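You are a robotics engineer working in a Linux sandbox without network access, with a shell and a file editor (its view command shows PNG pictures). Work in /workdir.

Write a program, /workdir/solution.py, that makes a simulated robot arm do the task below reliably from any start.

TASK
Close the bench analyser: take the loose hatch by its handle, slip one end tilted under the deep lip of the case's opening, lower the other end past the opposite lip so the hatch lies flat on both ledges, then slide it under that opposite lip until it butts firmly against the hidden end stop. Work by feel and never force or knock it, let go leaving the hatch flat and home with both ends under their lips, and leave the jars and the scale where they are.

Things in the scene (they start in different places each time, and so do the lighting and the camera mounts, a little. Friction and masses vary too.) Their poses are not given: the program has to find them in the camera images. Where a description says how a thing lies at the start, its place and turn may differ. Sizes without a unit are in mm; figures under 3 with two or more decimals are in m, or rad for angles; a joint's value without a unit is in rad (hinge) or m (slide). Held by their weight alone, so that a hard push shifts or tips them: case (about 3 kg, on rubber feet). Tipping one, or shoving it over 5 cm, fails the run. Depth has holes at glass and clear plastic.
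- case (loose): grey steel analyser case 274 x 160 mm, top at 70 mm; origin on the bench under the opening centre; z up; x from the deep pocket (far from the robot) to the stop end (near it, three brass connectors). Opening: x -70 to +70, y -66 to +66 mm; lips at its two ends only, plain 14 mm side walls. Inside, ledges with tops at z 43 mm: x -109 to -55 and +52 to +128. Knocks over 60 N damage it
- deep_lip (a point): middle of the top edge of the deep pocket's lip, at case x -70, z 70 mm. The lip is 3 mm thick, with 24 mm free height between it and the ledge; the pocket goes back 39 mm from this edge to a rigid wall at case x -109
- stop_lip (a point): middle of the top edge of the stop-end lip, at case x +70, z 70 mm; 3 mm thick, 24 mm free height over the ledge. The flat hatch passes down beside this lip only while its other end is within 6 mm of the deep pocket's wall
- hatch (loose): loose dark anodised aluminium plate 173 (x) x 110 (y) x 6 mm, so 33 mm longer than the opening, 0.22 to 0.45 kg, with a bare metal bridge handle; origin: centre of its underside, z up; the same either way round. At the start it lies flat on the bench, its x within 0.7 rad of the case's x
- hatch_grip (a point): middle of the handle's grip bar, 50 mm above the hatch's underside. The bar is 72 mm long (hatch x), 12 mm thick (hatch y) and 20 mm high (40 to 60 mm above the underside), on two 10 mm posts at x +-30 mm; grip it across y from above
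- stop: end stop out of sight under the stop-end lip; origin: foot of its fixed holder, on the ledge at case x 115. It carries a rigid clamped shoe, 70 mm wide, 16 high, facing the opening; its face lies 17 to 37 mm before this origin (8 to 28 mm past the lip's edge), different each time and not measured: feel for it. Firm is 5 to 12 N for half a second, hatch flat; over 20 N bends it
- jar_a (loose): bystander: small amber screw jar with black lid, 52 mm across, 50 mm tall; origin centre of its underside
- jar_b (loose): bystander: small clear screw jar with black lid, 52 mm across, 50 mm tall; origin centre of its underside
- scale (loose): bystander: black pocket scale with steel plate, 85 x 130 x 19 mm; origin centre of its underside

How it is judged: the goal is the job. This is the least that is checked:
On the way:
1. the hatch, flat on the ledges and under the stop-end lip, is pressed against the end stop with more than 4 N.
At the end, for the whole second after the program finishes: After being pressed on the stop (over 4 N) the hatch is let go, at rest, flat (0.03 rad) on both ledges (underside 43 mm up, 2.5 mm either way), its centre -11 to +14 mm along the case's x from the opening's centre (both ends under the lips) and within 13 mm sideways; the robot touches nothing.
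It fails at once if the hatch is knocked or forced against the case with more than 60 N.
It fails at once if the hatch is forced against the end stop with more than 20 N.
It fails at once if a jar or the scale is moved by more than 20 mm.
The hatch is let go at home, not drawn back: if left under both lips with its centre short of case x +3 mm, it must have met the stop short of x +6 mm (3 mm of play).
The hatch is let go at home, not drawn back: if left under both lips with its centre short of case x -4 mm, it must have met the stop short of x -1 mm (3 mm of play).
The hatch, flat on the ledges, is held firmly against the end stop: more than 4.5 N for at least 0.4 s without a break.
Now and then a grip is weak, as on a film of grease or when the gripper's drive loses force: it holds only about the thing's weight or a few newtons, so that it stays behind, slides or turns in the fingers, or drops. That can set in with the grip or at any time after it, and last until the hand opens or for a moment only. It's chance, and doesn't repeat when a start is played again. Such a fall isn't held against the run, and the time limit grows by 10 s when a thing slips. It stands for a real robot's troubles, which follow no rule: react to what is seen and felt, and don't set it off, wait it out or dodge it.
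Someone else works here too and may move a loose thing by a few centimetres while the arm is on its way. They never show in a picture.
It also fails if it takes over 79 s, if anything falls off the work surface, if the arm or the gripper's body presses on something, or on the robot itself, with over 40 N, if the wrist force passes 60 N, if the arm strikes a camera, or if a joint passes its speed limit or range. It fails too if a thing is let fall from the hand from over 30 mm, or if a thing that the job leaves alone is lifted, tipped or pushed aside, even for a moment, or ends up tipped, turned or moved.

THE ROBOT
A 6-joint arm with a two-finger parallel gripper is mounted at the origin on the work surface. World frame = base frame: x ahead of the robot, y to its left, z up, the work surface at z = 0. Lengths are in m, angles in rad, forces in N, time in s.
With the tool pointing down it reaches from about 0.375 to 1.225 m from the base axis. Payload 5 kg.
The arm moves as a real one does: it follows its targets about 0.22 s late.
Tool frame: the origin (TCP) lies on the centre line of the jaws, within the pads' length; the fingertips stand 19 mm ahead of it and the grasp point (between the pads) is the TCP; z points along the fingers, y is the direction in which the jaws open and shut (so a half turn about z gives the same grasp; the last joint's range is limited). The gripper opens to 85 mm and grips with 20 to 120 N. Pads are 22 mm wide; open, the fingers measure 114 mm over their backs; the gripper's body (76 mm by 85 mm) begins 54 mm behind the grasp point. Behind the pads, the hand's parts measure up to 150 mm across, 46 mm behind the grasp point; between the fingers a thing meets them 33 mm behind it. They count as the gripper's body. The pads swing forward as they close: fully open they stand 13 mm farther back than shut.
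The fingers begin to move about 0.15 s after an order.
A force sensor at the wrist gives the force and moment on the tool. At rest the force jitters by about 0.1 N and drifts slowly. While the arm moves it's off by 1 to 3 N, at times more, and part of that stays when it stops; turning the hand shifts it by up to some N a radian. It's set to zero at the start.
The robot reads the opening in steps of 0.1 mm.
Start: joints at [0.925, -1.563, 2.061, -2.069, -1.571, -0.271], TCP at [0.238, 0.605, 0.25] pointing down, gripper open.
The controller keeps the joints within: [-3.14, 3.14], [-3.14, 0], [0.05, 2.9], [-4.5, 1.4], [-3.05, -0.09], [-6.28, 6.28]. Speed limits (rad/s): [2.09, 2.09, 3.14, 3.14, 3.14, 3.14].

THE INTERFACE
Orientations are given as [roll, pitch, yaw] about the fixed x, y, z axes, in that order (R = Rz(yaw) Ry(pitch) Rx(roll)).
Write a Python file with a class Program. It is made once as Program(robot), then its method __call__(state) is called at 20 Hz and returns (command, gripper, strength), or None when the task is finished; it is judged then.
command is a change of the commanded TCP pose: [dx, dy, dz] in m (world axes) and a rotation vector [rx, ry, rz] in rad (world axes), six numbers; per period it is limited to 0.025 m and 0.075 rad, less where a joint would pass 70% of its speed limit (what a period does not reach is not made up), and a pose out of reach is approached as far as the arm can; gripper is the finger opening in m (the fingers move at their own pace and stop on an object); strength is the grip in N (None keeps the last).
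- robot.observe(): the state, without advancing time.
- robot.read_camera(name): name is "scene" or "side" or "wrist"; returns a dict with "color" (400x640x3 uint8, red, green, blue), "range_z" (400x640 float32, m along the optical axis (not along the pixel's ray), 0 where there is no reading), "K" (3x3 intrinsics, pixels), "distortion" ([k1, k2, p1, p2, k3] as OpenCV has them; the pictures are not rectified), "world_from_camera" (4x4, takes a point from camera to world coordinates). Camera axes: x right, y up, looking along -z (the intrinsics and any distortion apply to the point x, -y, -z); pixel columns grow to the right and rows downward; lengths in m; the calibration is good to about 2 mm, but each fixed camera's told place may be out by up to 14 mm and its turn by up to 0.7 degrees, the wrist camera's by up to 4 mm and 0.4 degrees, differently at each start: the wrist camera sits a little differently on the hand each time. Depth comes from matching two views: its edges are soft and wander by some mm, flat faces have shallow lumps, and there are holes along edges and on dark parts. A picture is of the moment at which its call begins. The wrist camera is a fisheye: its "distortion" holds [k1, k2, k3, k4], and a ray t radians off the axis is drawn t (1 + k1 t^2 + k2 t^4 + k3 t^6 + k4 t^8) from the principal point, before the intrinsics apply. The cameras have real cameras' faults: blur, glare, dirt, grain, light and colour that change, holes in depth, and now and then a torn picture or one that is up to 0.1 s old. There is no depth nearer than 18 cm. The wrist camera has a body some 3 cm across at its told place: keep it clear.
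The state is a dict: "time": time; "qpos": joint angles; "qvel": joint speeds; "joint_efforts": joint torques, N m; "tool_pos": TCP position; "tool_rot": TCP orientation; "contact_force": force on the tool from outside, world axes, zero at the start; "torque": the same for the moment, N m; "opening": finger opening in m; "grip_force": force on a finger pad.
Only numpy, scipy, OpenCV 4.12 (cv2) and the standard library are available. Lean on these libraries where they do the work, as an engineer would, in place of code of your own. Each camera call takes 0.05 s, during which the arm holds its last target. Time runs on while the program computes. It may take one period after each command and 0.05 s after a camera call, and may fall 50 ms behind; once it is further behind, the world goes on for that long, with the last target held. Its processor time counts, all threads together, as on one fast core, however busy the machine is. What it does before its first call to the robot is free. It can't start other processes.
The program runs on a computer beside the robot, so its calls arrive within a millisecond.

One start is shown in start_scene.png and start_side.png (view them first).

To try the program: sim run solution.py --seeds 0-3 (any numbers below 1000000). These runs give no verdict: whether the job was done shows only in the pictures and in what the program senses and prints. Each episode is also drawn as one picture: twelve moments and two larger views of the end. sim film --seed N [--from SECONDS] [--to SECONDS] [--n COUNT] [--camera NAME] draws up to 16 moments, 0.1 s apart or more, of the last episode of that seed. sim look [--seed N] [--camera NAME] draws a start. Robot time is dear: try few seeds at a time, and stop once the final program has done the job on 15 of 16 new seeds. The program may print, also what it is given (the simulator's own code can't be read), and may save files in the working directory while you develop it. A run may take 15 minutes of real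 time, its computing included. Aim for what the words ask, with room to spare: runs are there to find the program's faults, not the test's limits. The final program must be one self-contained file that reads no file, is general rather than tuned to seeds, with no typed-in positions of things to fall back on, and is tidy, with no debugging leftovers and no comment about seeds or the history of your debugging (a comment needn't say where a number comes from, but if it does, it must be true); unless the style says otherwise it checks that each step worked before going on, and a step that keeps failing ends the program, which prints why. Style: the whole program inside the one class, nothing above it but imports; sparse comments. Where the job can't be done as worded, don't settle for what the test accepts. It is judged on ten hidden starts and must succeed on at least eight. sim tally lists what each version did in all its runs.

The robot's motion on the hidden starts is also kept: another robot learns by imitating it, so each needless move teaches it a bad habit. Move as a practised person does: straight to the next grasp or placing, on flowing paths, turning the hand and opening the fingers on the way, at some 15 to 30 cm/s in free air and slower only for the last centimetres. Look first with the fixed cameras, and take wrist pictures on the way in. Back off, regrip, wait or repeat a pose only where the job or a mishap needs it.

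View /workdir/start_scene.png

View /workdir/start_side.png

```bash
cd /workdir; ls -la; sim --help; sim run --help; sim film --help; sim look --help; nproc; python3 -c "import numpy, scipy, cv2; print(numpy.__version__, scipy.__version__, cv2.__version__)"; pip list 2>/dev/null
```

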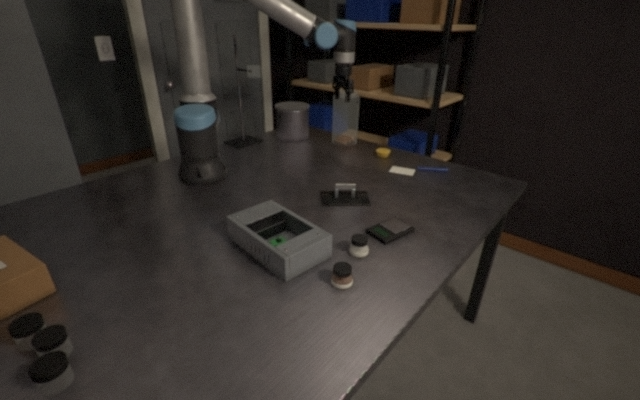

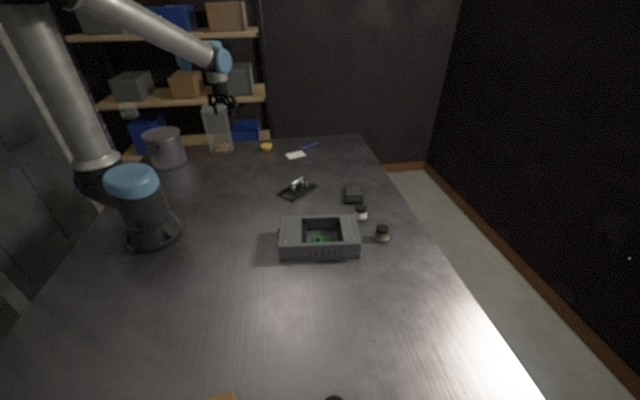

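```text
total 716
drwxr-xr-x  3 agent agent   4096 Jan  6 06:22 .
drwxr-xr-x 23 root  root    4096 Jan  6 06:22 ..
drwxr-xr-x  2 agent agent   4096 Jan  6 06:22 pics
-rw-r--r--  1 agent agent 365373 Jan  1  1970 start_scene.png
-rw-r--r--  1 agent agent 351612 Jan  1  1970 start_side.png
usage: sim [-h] {run,look,film,tally} ...

positional arguments:
  {run,look,film,tally}

options:
  -h, --help            show this help message and exit
usage: sim run [-h] [--seeds SEEDS] [--film] program

positional arguments:
  program

options:
  -h, --help     show this help message and exit
  --seeds SEEDS
  --film
usage: sim film [-h] [--seed SEED] [--from START] [--to STOP] [--n N]
                [--camera CAMERA]

options:
  -h, --help       show this help message and exit
  --seed SEED
  --from START
  --to STOP
  --n N
  --camera CAMERA
usage: sim look [-h] [--seed SEED] [--camera CAMERA]

options:
  -h, --help       show this help message and exit
  --seed SEED
  --camera CAMERA
4
2.3.5 1.16.1 4.12.0
```

```bash
cd /workdir; mkdir -p data; cat > cap.py <<'E'
import numpy as np, pickle, os, time
class Program:
    def __init__(s, robot):
        s.r=robot
    def __call__(s, st):
        d={n:s.r.read_camera(n) for n in ("scene","side","wrist")}
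        d['st']=st
        k=len(os.listdir('/workdir/data'))
        pickle.dump(d,open(f'/workdir/data/s{k}_{os.getpid()}.pkl','wb'))
        print(k,os.getpid(),st)
        for n in ("scene","side","wrist"):
            print(n,d[n]['K'],d[n]['distortion'],d[n]['world_from_camera'])
        return None
E
time sim run cap.py --seeds 0-5; ls data pics
```

```text
seed 0: ran (1.45 s)
  peaks (forces smoothed over 0.04 s; joint_speed as a share of its limit): {'wrist_N': 0.04, 'joint_speed': 0.0}
  printed:
    2 891 {'time': 0.0, 'qpos': array([ 0.92498334, -1.56330911,  2.06123171, -2.06879383, -1.57080002,
           -0.27104325]), 'qvel': array([ 0.00126677, -0.00065375, -0.00183705, -0.00092296, -0.00142753,
           -0.00014145]), 'joint_efforts': array([ 1.16470204e-02, -4.21370486e+01, -4.14717376e+01, -4.13146371e+00,
           -4.79949285e-03,  7.03753906e-03]), 'tool_pos': array([0.23796613, 0.6048726 , 0.2503314 ]), 'tool_rot': array([ 3.14156904e+00, -7.11819444e-05,  1.19602660e+00]), 'contact_force': array([0., 0., 0.]), 'torque': array([-7.63415985e-05, -1.07415068e-03,  6.49764917e-04]), 'grip_force': 0.0, 'opening': 0.085384}
    scene [[358.16666667   0.         320.33333333]
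     [  0.         358.         199.83333333]
     [  0.           0.           1.        ]] [-0.028   0.0185  0.      0.      0.    ] [[ 0.76028635 -0.31635323  0.56734936  1.21415973]
     [ 0.64958264  0.36668808 -0.6660197  -0.71019625]
     [ 0.00265723  0.87490598  0.48428551  0.59621322]
     [ 0.          0.          0.          1.        ]]
    side [[291.02222222   0.         317.72222222]
     [  0.         291.02222222 204.23333333]
     [  0.           0.           1.        ]] [0. 0. 0. 0. 0.] [[ 0.98892522  0.08249421 -0.1233759   0.47503612]
     [-0.14840695  0.55811831 -0.81638185 -0.9365454 ]
     [ 0.00151157  0.82565045  0.56417999  0.71069745]
     [ 0.          0.          0.          1.        ]]
    wrist [[298.976   0.    319.936]
     [  0.    299.072 192.492]
     [  0.      0.      1.   ]] [-0.02246 -0.0009   0.0005  -0.00083] [[ 9.30666229e-01  3.52434237e-01  9.82368547e-02  2.74327290e-01]
     [-3.65868014e-01  8.95766287e-01  2.52474466e-01  6.63741151e-01]
     [ 9.83383158e-04 -2.70911182e-01  9.62603846e-01  3.73851000e-01]
     [ 0.00000000e+00  0.00000000e+00  0.00000000e+00  1.00000000e+00]]
seed 1: ran (1.45 s)
  peaks (forces smoothed over 0.04 s; joint_speed as a share of its limit): {'wrist_N': 0.04, 'joint_speed': 0.0}
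  printed:
    3 890 {'time': 0.0, 'qpos': array([ 0.92500353, -1.56329061,  2.06120355, -2.06881393, -1.57079431,
           -0.27098984]), 'qvel': array([-0.00012455,  0.00032704, -0.00154031, -0.00016933,  0.00244409,
            0.00161408]), 'joint_efforts': array([ 1.54803040e-02, -4.21602284e+01, -4.14629887e+01, -4.12883857e+00,
            1.47340669e-02,  1.64280353e-02]), 'tool_pos': array([0.23796594, 0.60489594, 0.25033973]), 'tool_rot': array([ 3.14156658e+00, -1.01380570e-04,  1.19599338e+00]), 'contact_force': array([0., 0., 0.]), 'torque': array([0.01245002, 0.00829953, 0.0046913 ]), 'grip_force': 0.0, 'opening': 0.085384}
    scene [[358.16666667   0.         320.33333333]
     [  0.         358.         199.83333333]
     [  0.           0.           1.        ]] [-0.028   0.0185  0.      0.      0.    ] [[ 0.76653314 -0.29989243  0.56788333  1.22041407]
     [ 0.64210275  0.34213373 -0.68603831 -0.72927324]
     [ 0.01144566  0.89051055  0.4548186   0.55017697]
     [ 0.          0.          0.          1.        ]]
    side [[291.02222222   0.         317.72222222]
     [  0.         291.02222222 204.23333333]
     [  0.           0.           1.        ]] [0. 0. 0. 0. 0.] [[ 0.98490091  0.11959267 -0.12517108  0.474826  ]
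     [-0.17122467  0.5662654  -0.80624166 -0.92304809]
     [-0.02554054  0.81550052  0.57819252  0.7260772 ]
     [ 0.          0.          0.          1.        ]]
    wrist [[298.976   0.    319.936]
     [  0.    299.072 192.492]
     [  0.      0.      1.   ]] [-0.02246 -0.0009   0.0005  -0.00083] [[ 9.30666172e-01  3.52434416e-01  9.82367495e-02  2.74326916e-01]
     [-3.65868158e-01  8.95766223e-01  2.52474481e-01  6.63741343e-01]
     [ 9.83534258e-04 -2.70911158e-01  9.62603853e-01  3.73851414e-01]
     [ 0.00000000e+00  0.00000000e+00  0.00000000e+00  1.00000000e+00]]
seed 2: ran (1.45 s)
  peaks (forces smoothed over 0.04 s; joint_speed as a share of its limit): {'wrist_N': 0.04, 'joint_speed': 0.0}
  printed:
    0 894 {'time': 0.0, 'qpos': array([ 0.92503072, -1.56328992,  2.06121654, -2.06879572, -1.57081628,
           -0.27097364]), 'qvel': array([-0.00037545, -0.00092913,  0.00145722,  0.00064032,  0.0014692 ,
           -0.00162086]), 'joint_efforts': array([ 1.17105228e-02, -4.21758101e+01, -4.14724284e+01, -4.13181610e+00,
           -3.19552555e-03, -1.27664203e-02]), 'tool_pos': array([0.23794706, 0.60488928, 0.25032904]), 'tool_rot': array([ 3.14155395e+00, -6.47672826e-05,  1.19600436e+00]), 'contact_force': array([0., 0., 0.]), 'torque': array([-0.00019112,  0.00180872,  0.00136394]), 'grip_force': 0.0, 'opening': 0.085384}
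    scene [[358.16666667   0.         320.33333333]
     [  0.         358.         199.83333333]
     [  0.           0.           1.        ]] [-0.028   0.0185  0.      0.      0.    ] [[ 0.75390982 -0.3055425   0.58160448  1.23090448]
     [ 0.65673338  0.37464425 -0.65447914 -0.6975935 ]
     [-0.01792358  0.87537733  0.48310794  0.57405074]
     [ 0.          0.          0.          1.        ]]
    side [[291.02222222   0.         317.72222222]
     [  0.         291.02222222 204.23333333]
     [  0.           0.           1.        ]] [0. 0. 0. 0. 0.] [[ 0.9863416   0.08489896 -0.1411468   0.47331265]
     [-0.16398536  0.58659064 -0.79310795 -0.91418846]
     [ 0.01546136  0.80542137  0.59250094  0.7492488 ]
     [ 0.          0.          0.          1.        ]]
    wrist [[298.976   0.    319.936]
     [  0.    299.072 192.492]
     [  0.      0.      1.   ]] [-0.02246 -0.0009   0.0005  -0.00083] [[ 9.30666229e-01  3.52434237e-01  9.82368547e-02  2.74327940e-01]
     [-3.65868014e-01  8.95766287e-01  2.52474466e-01  6.63740047e-01]
     [ 9.83383158e-04 -2.70911182e-01  9.62603846e-01  3.73852790e-01]
     [ 0.00000000e+00  0.00000000e+00  0.00000000e+00  1.00000000e+00]]
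seed 3: ran (1.45 s)
  peaks (forces smoothed over 0.04 s; joint_speed as a share of its limit): {'wrist_N': 0.04, 'joint_speed': 0.0}
  printed:
    1 892 {'time': 0.0, 'qpos': array([ 0.92501113, -1.56329355,  2.06119637, -2.06879801, -1.57076714,
           -0.27100048]), 'qvel': array([-0.00070679,  0.00097763,  0.00039797,  0.00104083, -0.00014738,
           -0.00114838]), 'joint_efforts': array([-3.08439172e-03, -4.22019890e+01, -4.14764108e+01, -4.11198445e+00,
            5.14597892e-03, -2.56816189e-03]), 'tool_pos': array([0.2379551 , 0.60490169, 0.25034413]), 'tool_rot': array([-3.14159099e+00, -1.03068750e-04,  1.19601161e+00]), 'contact_force': array([0., 0., 0.]), 'torque': array([-0.00980121,  0.00153514,  0.00747171]), 'grip_force': 0.0, 'opening': 0.085384}
    scene [[358.16666667   0.         320.33333333]
     [  0.         358.         199.83333333]
     [  0.           0.           1.        ]] [-0.028   0.0185  0.      0.      0.    ] [[ 0.75289449 -0.31862738  0.5758702   1.23273138]
     [ 0.6581187   0.3717293  -0.65474965 -0.71122749]
     [-0.00544666  0.87194835  0.48956758  0.57590475]
     [ 0.          0.          0.          1.        ]]
    side [[291.02222222   0.         317.72222222]
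     [  0.         291.02222222 204.23333333]
     [  0.           0.           1.        ]] [0. 0. 0. 0. 0.] [[ 0.98659817  0.08383647 -0.13998391  0.45440393]
     [-0.16270154  0.57034205 -0.80513238 -0.9050221 ]
     [ 0.01233926  0.81711773  0.57633875  0.7151665 ]
     [ 0.          0.          0.          1.        ]]
    wrist [[298.976   0.    319.936]
     [  0.    299.072 192.492]
     [  0.      0.      1.   ]] [-0.02246 -0.0009   0.0005  -0.00083] [[ 9.30666178e-01  3.52434354e-01  9.82369076e-02  2.74327592e-01]
     [-3.65868142e-01  8.95766152e-01  2.52474758e-01  6.63740746e-01]
     [ 9.83481620e-04 -2.70911473e-01  9.62603764e-01  3.73850956e-01]
     [ 0.00000000e+00  0.00000000e+00  0.00000000e+00  1.00000000e+00]]
seed 4: ran (1.45 s)
  peaks (forces smoothed over 0.04 s; joint_speed as a share of its limit): {'wrist_N': 0.04, 'joint_speed': 0.0}
  printed:
    5 1702 {'time': 0.0, 'qpos': array([ 0.92500829, -1.56328976,  2.06121084, -2.06878182, -1.5707901 ,
           -0.27100186]), 'qvel': array([ 4.07787018e-05,  4.48800676e-04, -3.94493326e-04, -9.83674789e-04,
           -6.78534322e-04,  3.37143015e-04]), 'joint_efforts': array([ 8.62774882e-03, -4.21895255e+01, -4.14764900e+01, -4.12480615e+00,
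           -1.90041324e-02, -9.70636000e-03]), 'tool_pos': array([0.23795457, 0.60488769, 0.25033081]), 'tool_rot': array([ 3.14158141e+00, -6.37262739e-05,  1.19601015e+00]), 'contact_force': array([0., 0., 0.]), 'torque': array([ 0.00173866, -0.00325187,  0.01521715]), 'grip_force': 0.0, 'opening': 0.085384}
    scene [[358.16666667   0.         320.33333333]
     [  0.         358.         199.83333333]
     [  0.           0.           1.        ]] [-0.028   0.0185  0.      0.      0.    ] [[ 0.74604044 -0.30077688  0.59410178  1.22944788]
     [ 0.66575663  0.35545567 -0.65606355 -0.68856943]
     [-0.0138481   0.88497714  0.46542851  0.58239392]
     [ 0.          0.          0.          1.        ]]
    side [[291.02222222   0.         317.72222222]
     [  0.         291.02222222 204.23333333]
     [  0.           0.           1.        ]] [0. 0. 0. 0. 0.] [[ 0.99442098  0.06334129 -0.08434919  0.49008955]
     [-0.10542995  0.57119445 -0.81401562 -0.95294563]
     [-0.00338101  0.81836714  0.57468582  0.74084327]
     [ 0.          0.          0.          1.        ]]
    wrist [[298.976   0.    319.936]
     [  0.    299.072 192.492]
     [  0.      0.      1.   ]] [-0.02246 -0.0009   0.0005  -0.00083] [[ 9.30666229e-01  3.52434237e-01  9.82368547e-02  2.74326308e-01]
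     [-3.65868014e-01  8.95766287e-01  2.52474466e-01  6.63741890e-01]
     [ 9.83383158e-04 -2.70911182e-01  9.62603846e-01  3.73851299e-01]
     [ 0.00000000e+00  0.00000000e+00  0.00000000e+00  1.00000000e+00]]
seed 5: ran (1.45 s)
  peaks (forces smoothed over 0.04 s; joint_speed as a share of its limit): {'wrist_N': 0.04, 'joint_speed': 0.0}
  printed:
    4 1705 {'time': 0.0, 'qpos': array([ 0.92501265, -1.56331117,  2.06120559, -2.06882881, -1.57078627,
           -0.27102723]), 'qvel': array([ 0.00080738,  0.00209575, -0.0008031 , -0.00188135,  0.00087018,
           -0.00017308]), 'joint_efforts': array([ 1.03762416e-02, -4.22219234e+01, -4.14941953e+01, -4.11665875e+00,
           -2.37485016e-02,  8.19646061e-03]), 'tool_pos': array([0.23795959, 0.60490062, 0.25035313]), 'tool_rot': array([ 3.14156539e+00, -1.35715325e-04,  1.19603989e+00]), 'contact_force': array([0., 0., 0.]), 'torque': array([-0.01464485, -0.00515075, -0.00124941]), 'grip_force': 0.0, 'opening': 0.085384}
    scene [[358.16666667   0.         320.33333333]
     [  0.         358.         199.83333333]
     [  0.           0.           1.        ]] [-0.028   0.0185  0.      0.      0.    ] [[ 0.75910162 -0.31805656  0.56798306  1.22430897]
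     [ 0.65082183  0.3520527  -0.67267365 -0.71734405]
     [ 0.0139883   0.88028343  0.47424193  0.5787586 ]
     [ 0.          0.          0.          1.        ]]
    side [[291.02222222   0.         317.72222222]
     [  0.         291.02222222 204.23333333]
     [  0.           0.           1.        ]] [0. 0. 0. 0. 0.] [[ 0.98469511  0.11379836 -0.13200561  0.45344985]
     [-0.1730981   0.5502927  -0.81683229 -0.9271433 ]
     [-0.02031246  0.82718068  0.56156881  0.73596134]
     [ 0.          0.          0.          1.        ]]
    wrist [[298.976   0.    319.936]
     [  0.    299.072 192.492]
     [  0.      0.      1.   ]] [-0.02246 -0.0009   0.0005  -0.00083] [[ 9.30666229e-01  3.52434237e-01  9.82368547e-02  2.74328270e-01]
     [-3.65868014e-01  8.95766287e-01  2.52474466e-01  6.63739870e-01]
     [ 9.83383158e-04 -2.70911182e-01  9.62603846e-01  3.73852466e-01]
     [ 0.00000000e+00  0.00000000e+00  0.00000000e+00  1.00000000e+00]]
6 run
data:
s0_894.pkl
s1_892.pkl
s2_891.pkl
s3_890.pkl
s4_1705.pkl
s5_1702.pkl

pics:

real	0m20.164s
user	0m0.048s
sys	0m0.008s
```

```bash
cd /workdir; cd data; mv s0_894.pkl a2.pkl; mv s1_892.pkl a3.pkl; mv s2_891.pkl a0.pkl; mv s3_890.pkl a1.pkl; mv s4_1705.pkl a5.pkl; mv s5_1702.pkl a4.pkl; cd ..
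cat > util.py <<'E'
import numpy as np, cv2, pickle
def rays(c,fish):
    u,v=np.meshgrid(np.arange(640.),np.arange(400.))
    p=np.stack([u,v],-1).reshape(-1,1,2)
    if fish: n=cv2.fisheye.undistortPoints(p,c['K'],np.array(c['distortion']))
    else: n=cv2.undistortPoints(p,c['K'],np.array(c['distortion']))
    n=n.reshape(400,640,2)
    return np.dstack([n[...,0],-n[...,1],-np.ones((400,640))])
def cloud(c,fish):
    T=c['world_from_camera']
    return (rays(c,fish)*c['range_z'][...,None])@T[:3,:3].T+T[:3,3]
def zimg(c,fish,lo=-0.02,hi=0.1):
    P=cloud(c,fish)
    im=cv2.applyColorMap(np.clip((P[...,2]-lo)/(hi-lo)*255,0,255).astype(np.uint8),cv2.COLORMAP_TURBO)
    im[c['range_z']==0]=0
    return im
E
python3 - <<'E'
from util import *
rows=[]
for i in range(6):
    d=pickle.load(open(f'data/a{i}.pkl','rb'))
    r=[]
    for n,(x0,y0) in (('scene',(180,140)),('side',(200,140))):
        for im in (d[n]['color'][...,::-1],zimg(d[n],False)):
            r.append(cv2.resize(im[y0:y0+170,x0:x0+270],None,fx=1.8,fy=1.8))
    rows.append(np.hstack(r))
cv2.imwrite('pics/a.png',np.vstack(rows))
d=pickle.load(open(f'data/a0.pkl','rb'))
cv2.imwrite('pics/b.png',np.vstack([np.hstack([d[n]['color'][...,::-1],zimg(d[n],n=='wrist')]) for n in('scene','side','wrist')]))
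E
```

View /workdir/pics/a.png

View /workdir/pics/b.png

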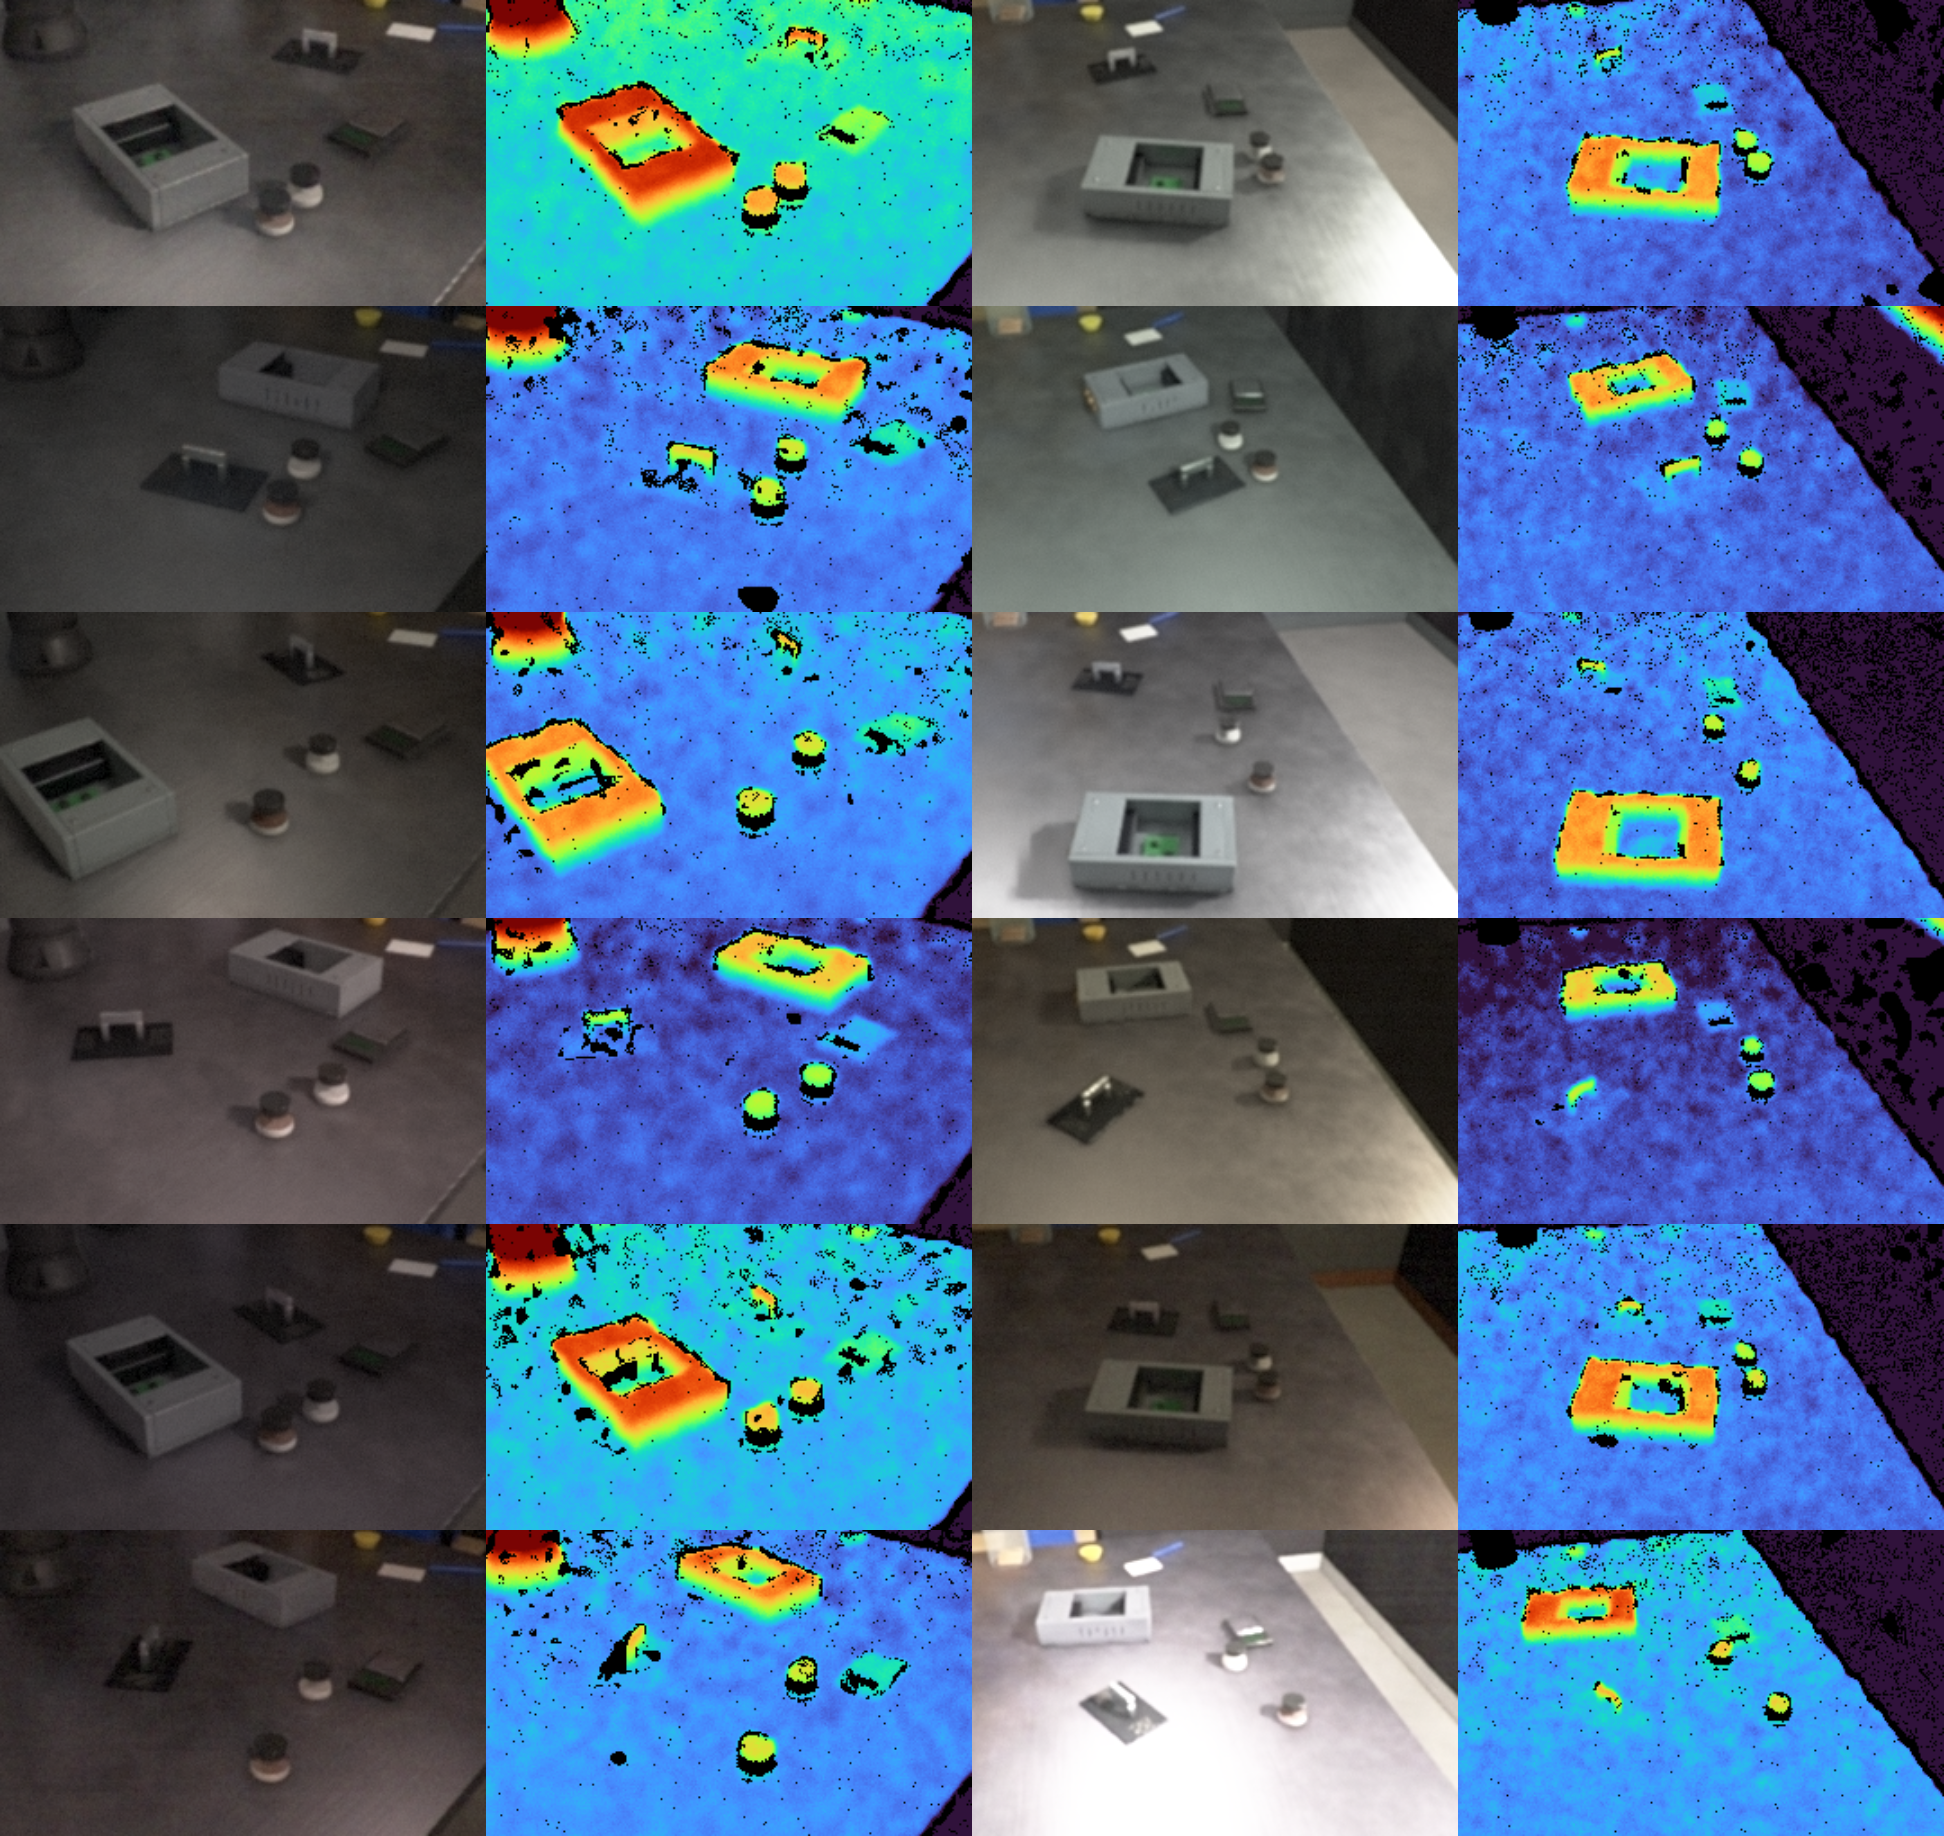

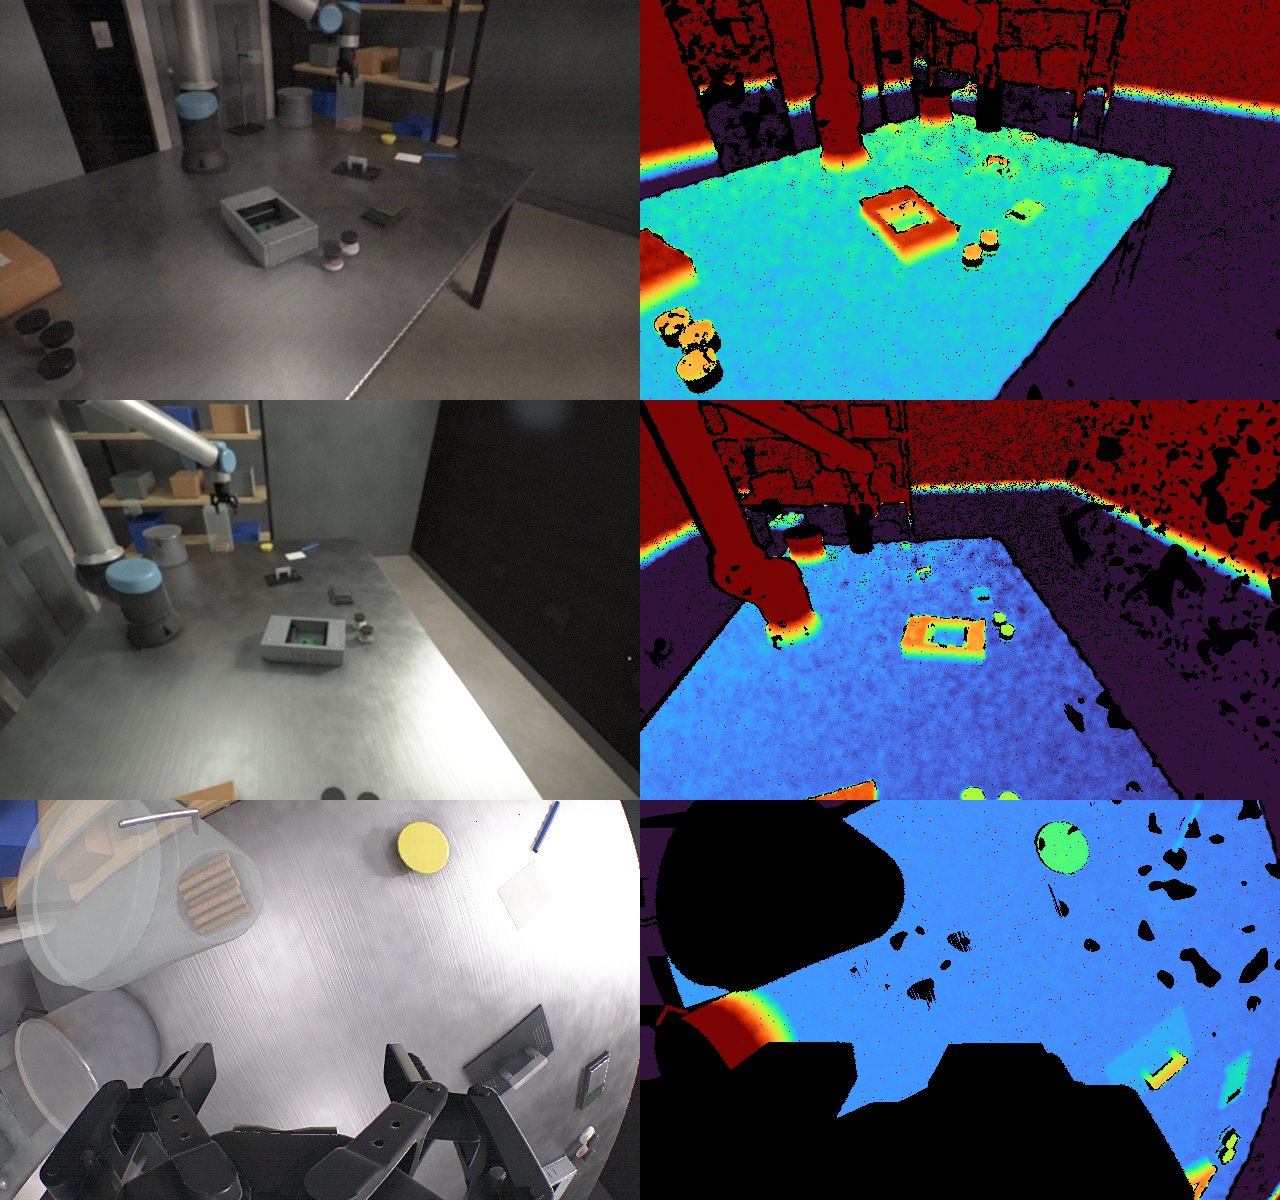

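```bash
cd /workdir; python3 - <<'E'
from util import *
rows=[]
def level(P):
    m=(np.abs(P[:,2])<0.04)
    for t in (0.02,0.01,0.006):
        A=np.c_[P[m,:2],np.ones(m.sum())]
        c=np.linalg.lstsq(A,P[m,2],rcond=None)[0]
        h=P[:,2]-P[:,:2]@c[:2]-c[2]; m=np.abs(h)<t
    return h,c
for i in range(6):
    d=pickle.load(open(f'data/a{i}.pkl','rb'))
    r=[]
    for n in ('scene','side','wrist'):
        c=d[n];P=cloud(c,n=='wrist')[c['range_z']>0]
        P=P[(P[:,0]>0.2)&(P[:,0]<1.0)&(abs(P[:,1])<0.6)]
        h,cc=level(P)
        print(i,n,cc.round(4))
        im=np.zeros((267,400,3),np.uint8)
        o=np.argsort(h);P=P[o];h=h[o]
        col=cv2.applyColorMap(np.clip((h+0.01)/0.1*255,0,255).astype(np.uint8)[:,None],cv2.COLORMAP_TURBO)[:,0]
        im[((1.0-P[:,0])/0.003).astype(int),((0.6-P[:,1])/0.003).astype(int)]=col
        r.append(cv2.resize(im,None,fx=1.5,fy=1.5,interpolation=0))
    rows.append(np.hstack(r))
cv2.imwrite('pics/a.png',np.vstack(rows[:5]))
E
```

View /workdir/pics/a.png

```text
0 scene [-0.0078  0.009   0.022 ]
0 side [-0.0102  0.0058  0.003 ]
0 wrist [-0.0064 -0.0007  0.0048]
1 scene [ 0.0021  0.0064 -0.0018]
1 side [-0.0059 -0.0016 -0.001 ]
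1 wrist [-0.0021 -0.0032  0.0032]
2 scene [0.0011 0.0116 0.001 ]
2 side [ 0.0082  0.0056 -0.0069]
2 wrist [ 0.0026 -0.002  -0.0006]
3 scene [ 0.0021 -0.0035 -0.0104]
3 side [ 0.0023 -0.0104 -0.0128]
3 wrist [-0.0035 -0.0018  0.0034]
4 scene [-0.0058  0.0013  0.0139]
4 side [-0.0054  0.0058  0.0034]
4 wrist [-0.0021 -0.0026 -0.0014]
5 scene [-0.0049 -0.0051  0.0053]
5 side [0.0021 0.0076 0.0061]
5 wrist [ 0.0011 -0.0005 -0.0019]
```

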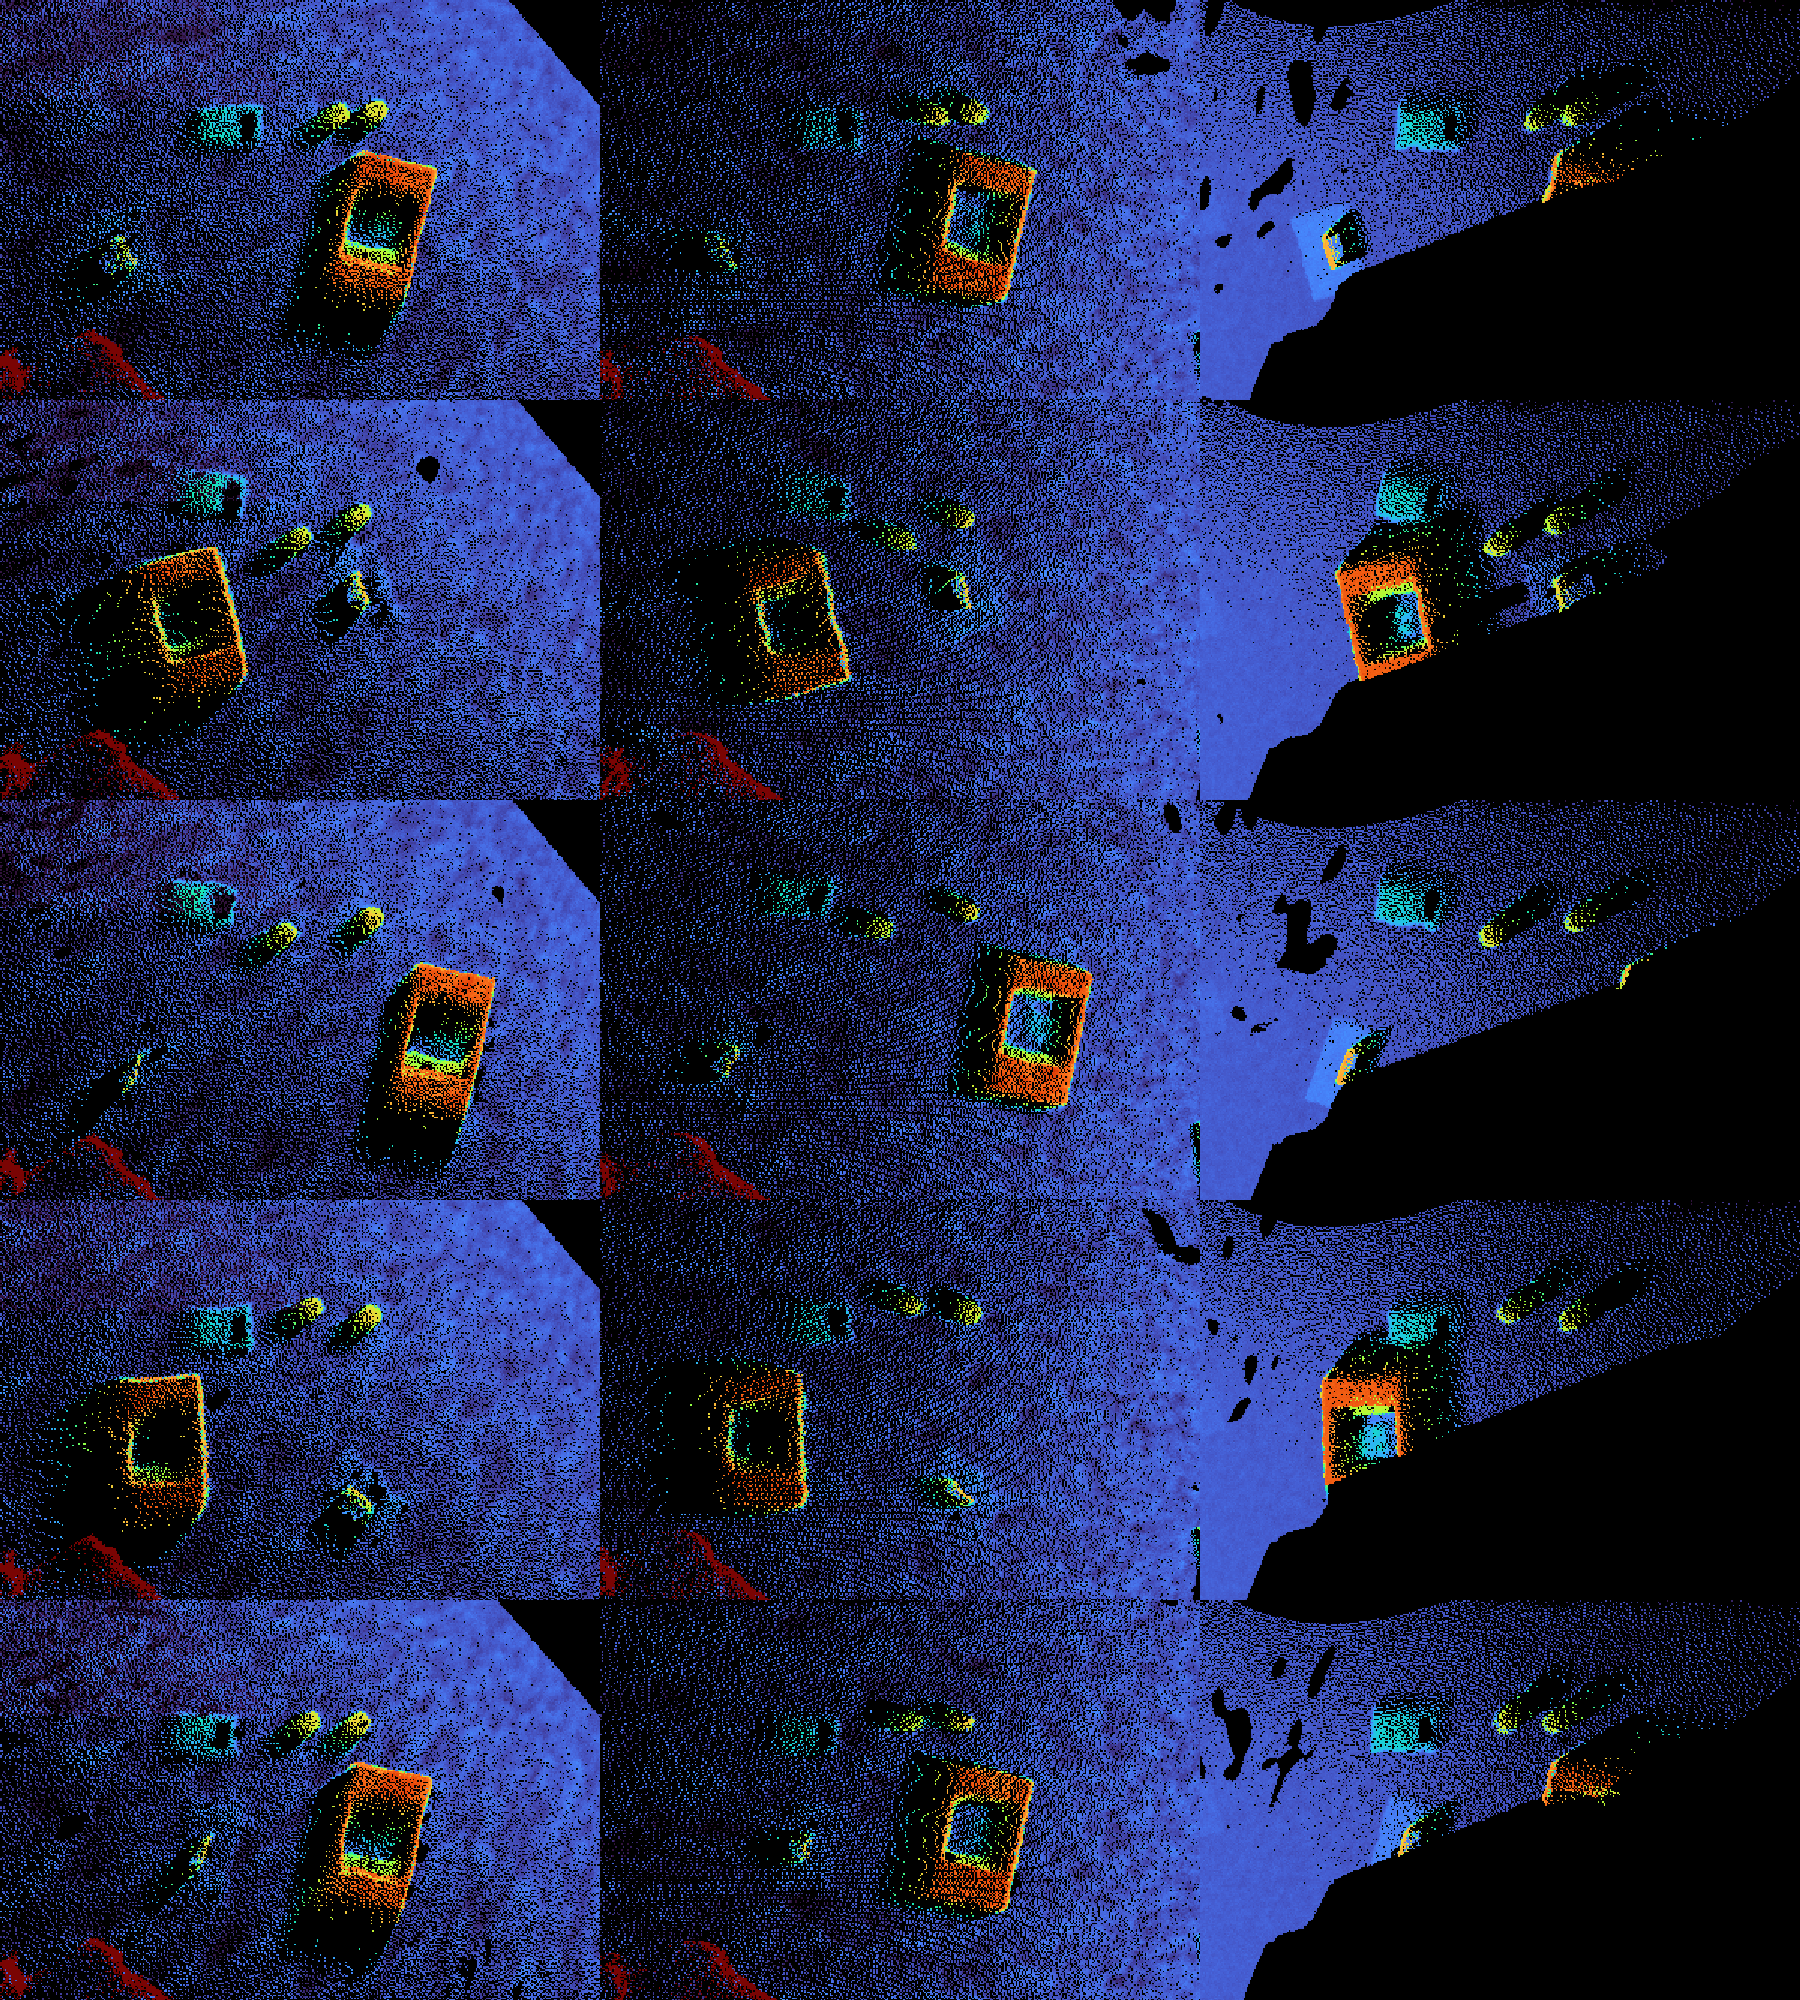

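```bash
cd /workdir; cat > coarse.py <<'E'
import numpy as np, cv2
from scipy import ndimage
class V:
    def __init__(self): self.rays={}
    def shot(self,name,c):
        c=dict(c); c['fish']=name=='wrist'
        c['D']=np.array(c['distortion'],float)
        if name not in self.rays:
            px=np.mgrid[0:400:1.,0:640:1.][::-1].reshape(2,-1).T.reshape(-1,1,2).copy()
            n=(cv2.fisheye.undistortPoints if c['fish'] else cv2.undistortPoints)(px,c['K'],c['D']).reshape(400,640,2)
            self.rays[name]=np.dstack([n[...,0],-n[...,1],-np.ones((400,640))]).astype(np.float32)
        T=np.array(c['world_from_camera']); ok=c['range_z']>0
        P=(self.rays[name][ok]*c['range_z'][ok,None])@T[:3,:3].T+T[:3,3]
        r=np.hypot(P[:,0],P[:,1])
        P=P[(r>0.3)&(r<1.1)&(P[:,0]>0.15)&(abs(P[:,1])<0.62)&(abs(P[:,2])<0.15)]
        S=P[::15];A=np.c_[S[:,:2],np.ones(len(S))];m=abs(S[:,2])<0.04
        for t in (0.015,0.008,0.005):
            k=np.linalg.lstsq(A[m],S[m,2],rcond=None)[0]; m=abs(S[:,2]-A@k)<t
        C=np.eye(4); C[:3,:3]=cv2.Rodrigues(np.array([-k[1],k[0],0]))[0]
        C[:3,3]=T[:3,3]-C[:3,:3]@T[:3,3]; C[2,3]-=k@[T[0,3],T[1,3],1]
        c['T']=C@T; c['P']=P@C[:3,:3].T+C[:3,3]
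        c['log']=np.log(cv2.cvtColor(c['color'],cv2.COLOR_RGB2GRAY).astype(np.float32)+8)
        return c
    def project(self,c,P):
        q=(P-c['T'][:3,3])@c['T'][:3,:3]
        x,y=q[...,0]/-q[...,2],q[...,1]/q[...,2]
        r2=x*x+y*y; D=c['D']
        if c['fish']:
            r=np.sqrt(r2)+1e-9;t=np.arctan(r); s=t*np.polyval([*D[::-1],1],t*t)/r
        else: s=1+r2*(D[0]+r2*(D[1]+r2*D[4]))
        K=c['K']
        return np.stack([K[0,0]*s*x+K[0,2],K[1,1]*s*y+K[1,2]],-1)
    def sample(self,c,P):
        uv=self.project(c,P).astype(np.float32)
        return ndimage.map_coordinates(c['log'],[uv[...,1],uv[...,0]],order=1,mode='nearest')
    def blobs(self,P,cell,grow):
        ij=((P[:,:2]-P[:,:2].min(0))/cell).astype(int)
        g=np.zeros(ij.max(0)+1,bool); g[tuple(ij.T)]=True
        lab,n=ndimage.label(ndimage.binary_dilation(g,iterations=grow),np.ones((3,3)))
        l=lab[tuple(ij.T)]
        return [P[l==i] for i in np.flatnonzero(np.bincount(l)>=6)]
    def survey(self,shots):
        P=np.vstack([c['P'] for c in shots])
        best=None
        for b in self.blobs(P[(P[:,2]>0.06)&(P[:,2]<0.08)],0.005,1):
            if len(b)<300: continue
            xy=b[:,:2]
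            ang=np.arange(-0.9,0.9,0.02)
            u=xy[::3]@np.array([np.cos(ang),np.sin(ang)]); v=xy[::3]@np.array([-np.sin(ang),np.cos(ang)])
            U=np.percentile(u,[1,99],axis=0);W=np.percentile(v,[2,98],axis=0)
            i=np.argmin((U[1]-U[0])*(W[1]-W[0]))
            size=np.array([U[1,i]-U[0,i],W[1,i]-W[0,i]]); a=ang[i]
            cen=U[:,i].mean()*np.array([np.cos(a),np.sin(a)])+W[:,i].mean()*np.array([-np.sin(a),np.cos(a)])
            e=np.abs(size-[0.274,0.16]).sum()
            if best is None or e<best[0]: best=(e,cen,a,size)
        _,cen,a,size=best
        R=np.array([[np.cos(a),-np.sin(a)],[np.sin(a),np.cos(a)]])
        l=abs((P[:,:2]-cen)@R)
        Q=P[(P[:,2]>0.035)&(P[:,2]<0.07)&((l[:,0]>0.16)|(l[:,1]>0.11))]
        t=np.linspace(-1,1,7)[1:-1]
        def ring(d):
            x,y=0.0865+d,0.055+d
            return np.array([np.c_[t*0.0865,t*0+y],np.c_[t*0.0865,t*0-y],np.c_[t*0+x,t*0.055],np.c_[t*0-x,t*0.055]])
        rings=np.array([ring(-0.014),ring(0.014)])
        yaws=a+np.arange(-0.9,0.91,0.15)
        off=np.mgrid[-2:3,-2:3].reshape(2,-1).T*0.009
        rot=np.array([[np.cos(yaws),-np.sin(yaws)],[np.sin(yaws),np.cos(yaws)]])
        pts=np.einsum('ijy,rekj->yreki',rot,rings)
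        out=[]
        for b in self.blobs(Q,0.005,1):
            if np.ptp(b[:,:2],axis=0).max()>0.16: continue
            m=np.median(b[:,:2],axis=0)
            X=pts[None]+(m+off)[:,None,None,None,None]
            X=np.concatenate([X,np.full(X.shape[:-1]+(1,),0.005)],-1)
            sc=0
            for c in shots:
                s=self.sample(c,X); d=np.clip(s[:,:,1]-s[:,:,0],-0.4,0.4).mean(-1)
                sc=sc+(d.mean(-1)+d.min(-1)).max(0)
            out.append((sc.max().round(2),m.round(3),yaws[sc.argmax()].round(2),len(b)))
        out.sort(key=lambda o:-o[0])
        return cen,a,size,out
if __name__=='__main__':
    import pickle,time
    v=V()
    for i in range(6):
        d=pickle.load(open(f'data/a{i}.pkl','rb'))
        t=time.time();sh=[v.shot(n,d[n]) for n in('scene','side')];t1=time.time()
        r=v.survey(sh);print(i,r[:3],t1-t,time.time()-t1)
        for o in r[3][:4]:print('   ',*o)
E
OMP_NUM_THREADS=1 python3 coarse.py
```

```text
0 (array([ 0.55181528, -0.16848478]), np.float64(-0.23999999999999944), array([0.27322969, 0.15559209])) 0.14986371994018555 0.021108388900756836
    1.37 [0.499 0.347] 0.36 119
    0.51 [ 0.783 -0.159] -0.24 325
    0.34 [ 0.775 -0.085] 0.66 270
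    0.15 [ 0.309 -0.622] -0.69 22
1 (array([0.55819913, 0.20846078]), np.float64(0.260000000000001), array([0.26559956, 0.15998391])) 0.06700778007507324 0.02417778968811035
    1.46 [ 0.623 -0.125] 0.26 273
    0.4 [0.487 0.319] 0.11 8
    0.34 [ 0.726 -0.009] -0.64 193
    0.25 [ 0.337 -0.612] 0.41 8
2 (array([ 0.52696744, -0.28834429]), np.float64(-0.23999999999999944), array([0.27109765, 0.15975551])) 0.07175636291503906 0.0211942195892334
    1.29 [0.467 0.329] -0.24 84
    0.27 [ 0.77  -0.151] -0.84 287
    0.16 [0.736 0.023] -0.24 205
    0.14 [ 0.322 -0.619] -0.24 77
3 (array([0.51058814, 0.27572985]), np.float64(0.06000000000000083), array([0.26848826, 0.16415946])) 0.04228854179382324 0.029507160186767578
    1.28 [ 0.407 -0.113] 0.66 198
    0.65 [0.548 0.404] 0.06 16
    0.52 [0.501 0.429] 0.51 6
    0.38 [ 0.787 -0.025] 0.81 220
4 (array([ 0.52992421, -0.16252877]), np.float64(-0.1999999999999994), array([0.26857235, 0.15942244])) 0.04159712791442871 0.023004770278930664
    1.26 [0.504 0.19 ] -0.35 104
    0.52 [ 0.759 -0.122] -0.35 257
    0.4 [ 0.76  -0.026] 0.7 210
    0.34 [ 0.36  -0.163] -0.05 9
5 (array([0.42294057, 0.25931251]), np.float64(-0.09999999999999931), array([0.27253551, 0.1581858 ])) 0.044571638107299805 0.019557952880859375
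    1.21 [ 0.464 -0.088] -1.0 158
    0.43 [0.353 0.387] 0.35 7
    0.3 [ 0.803 -0.18 ] -1.0 283
    0.28 [0.733 0.021] 0.05 177
```

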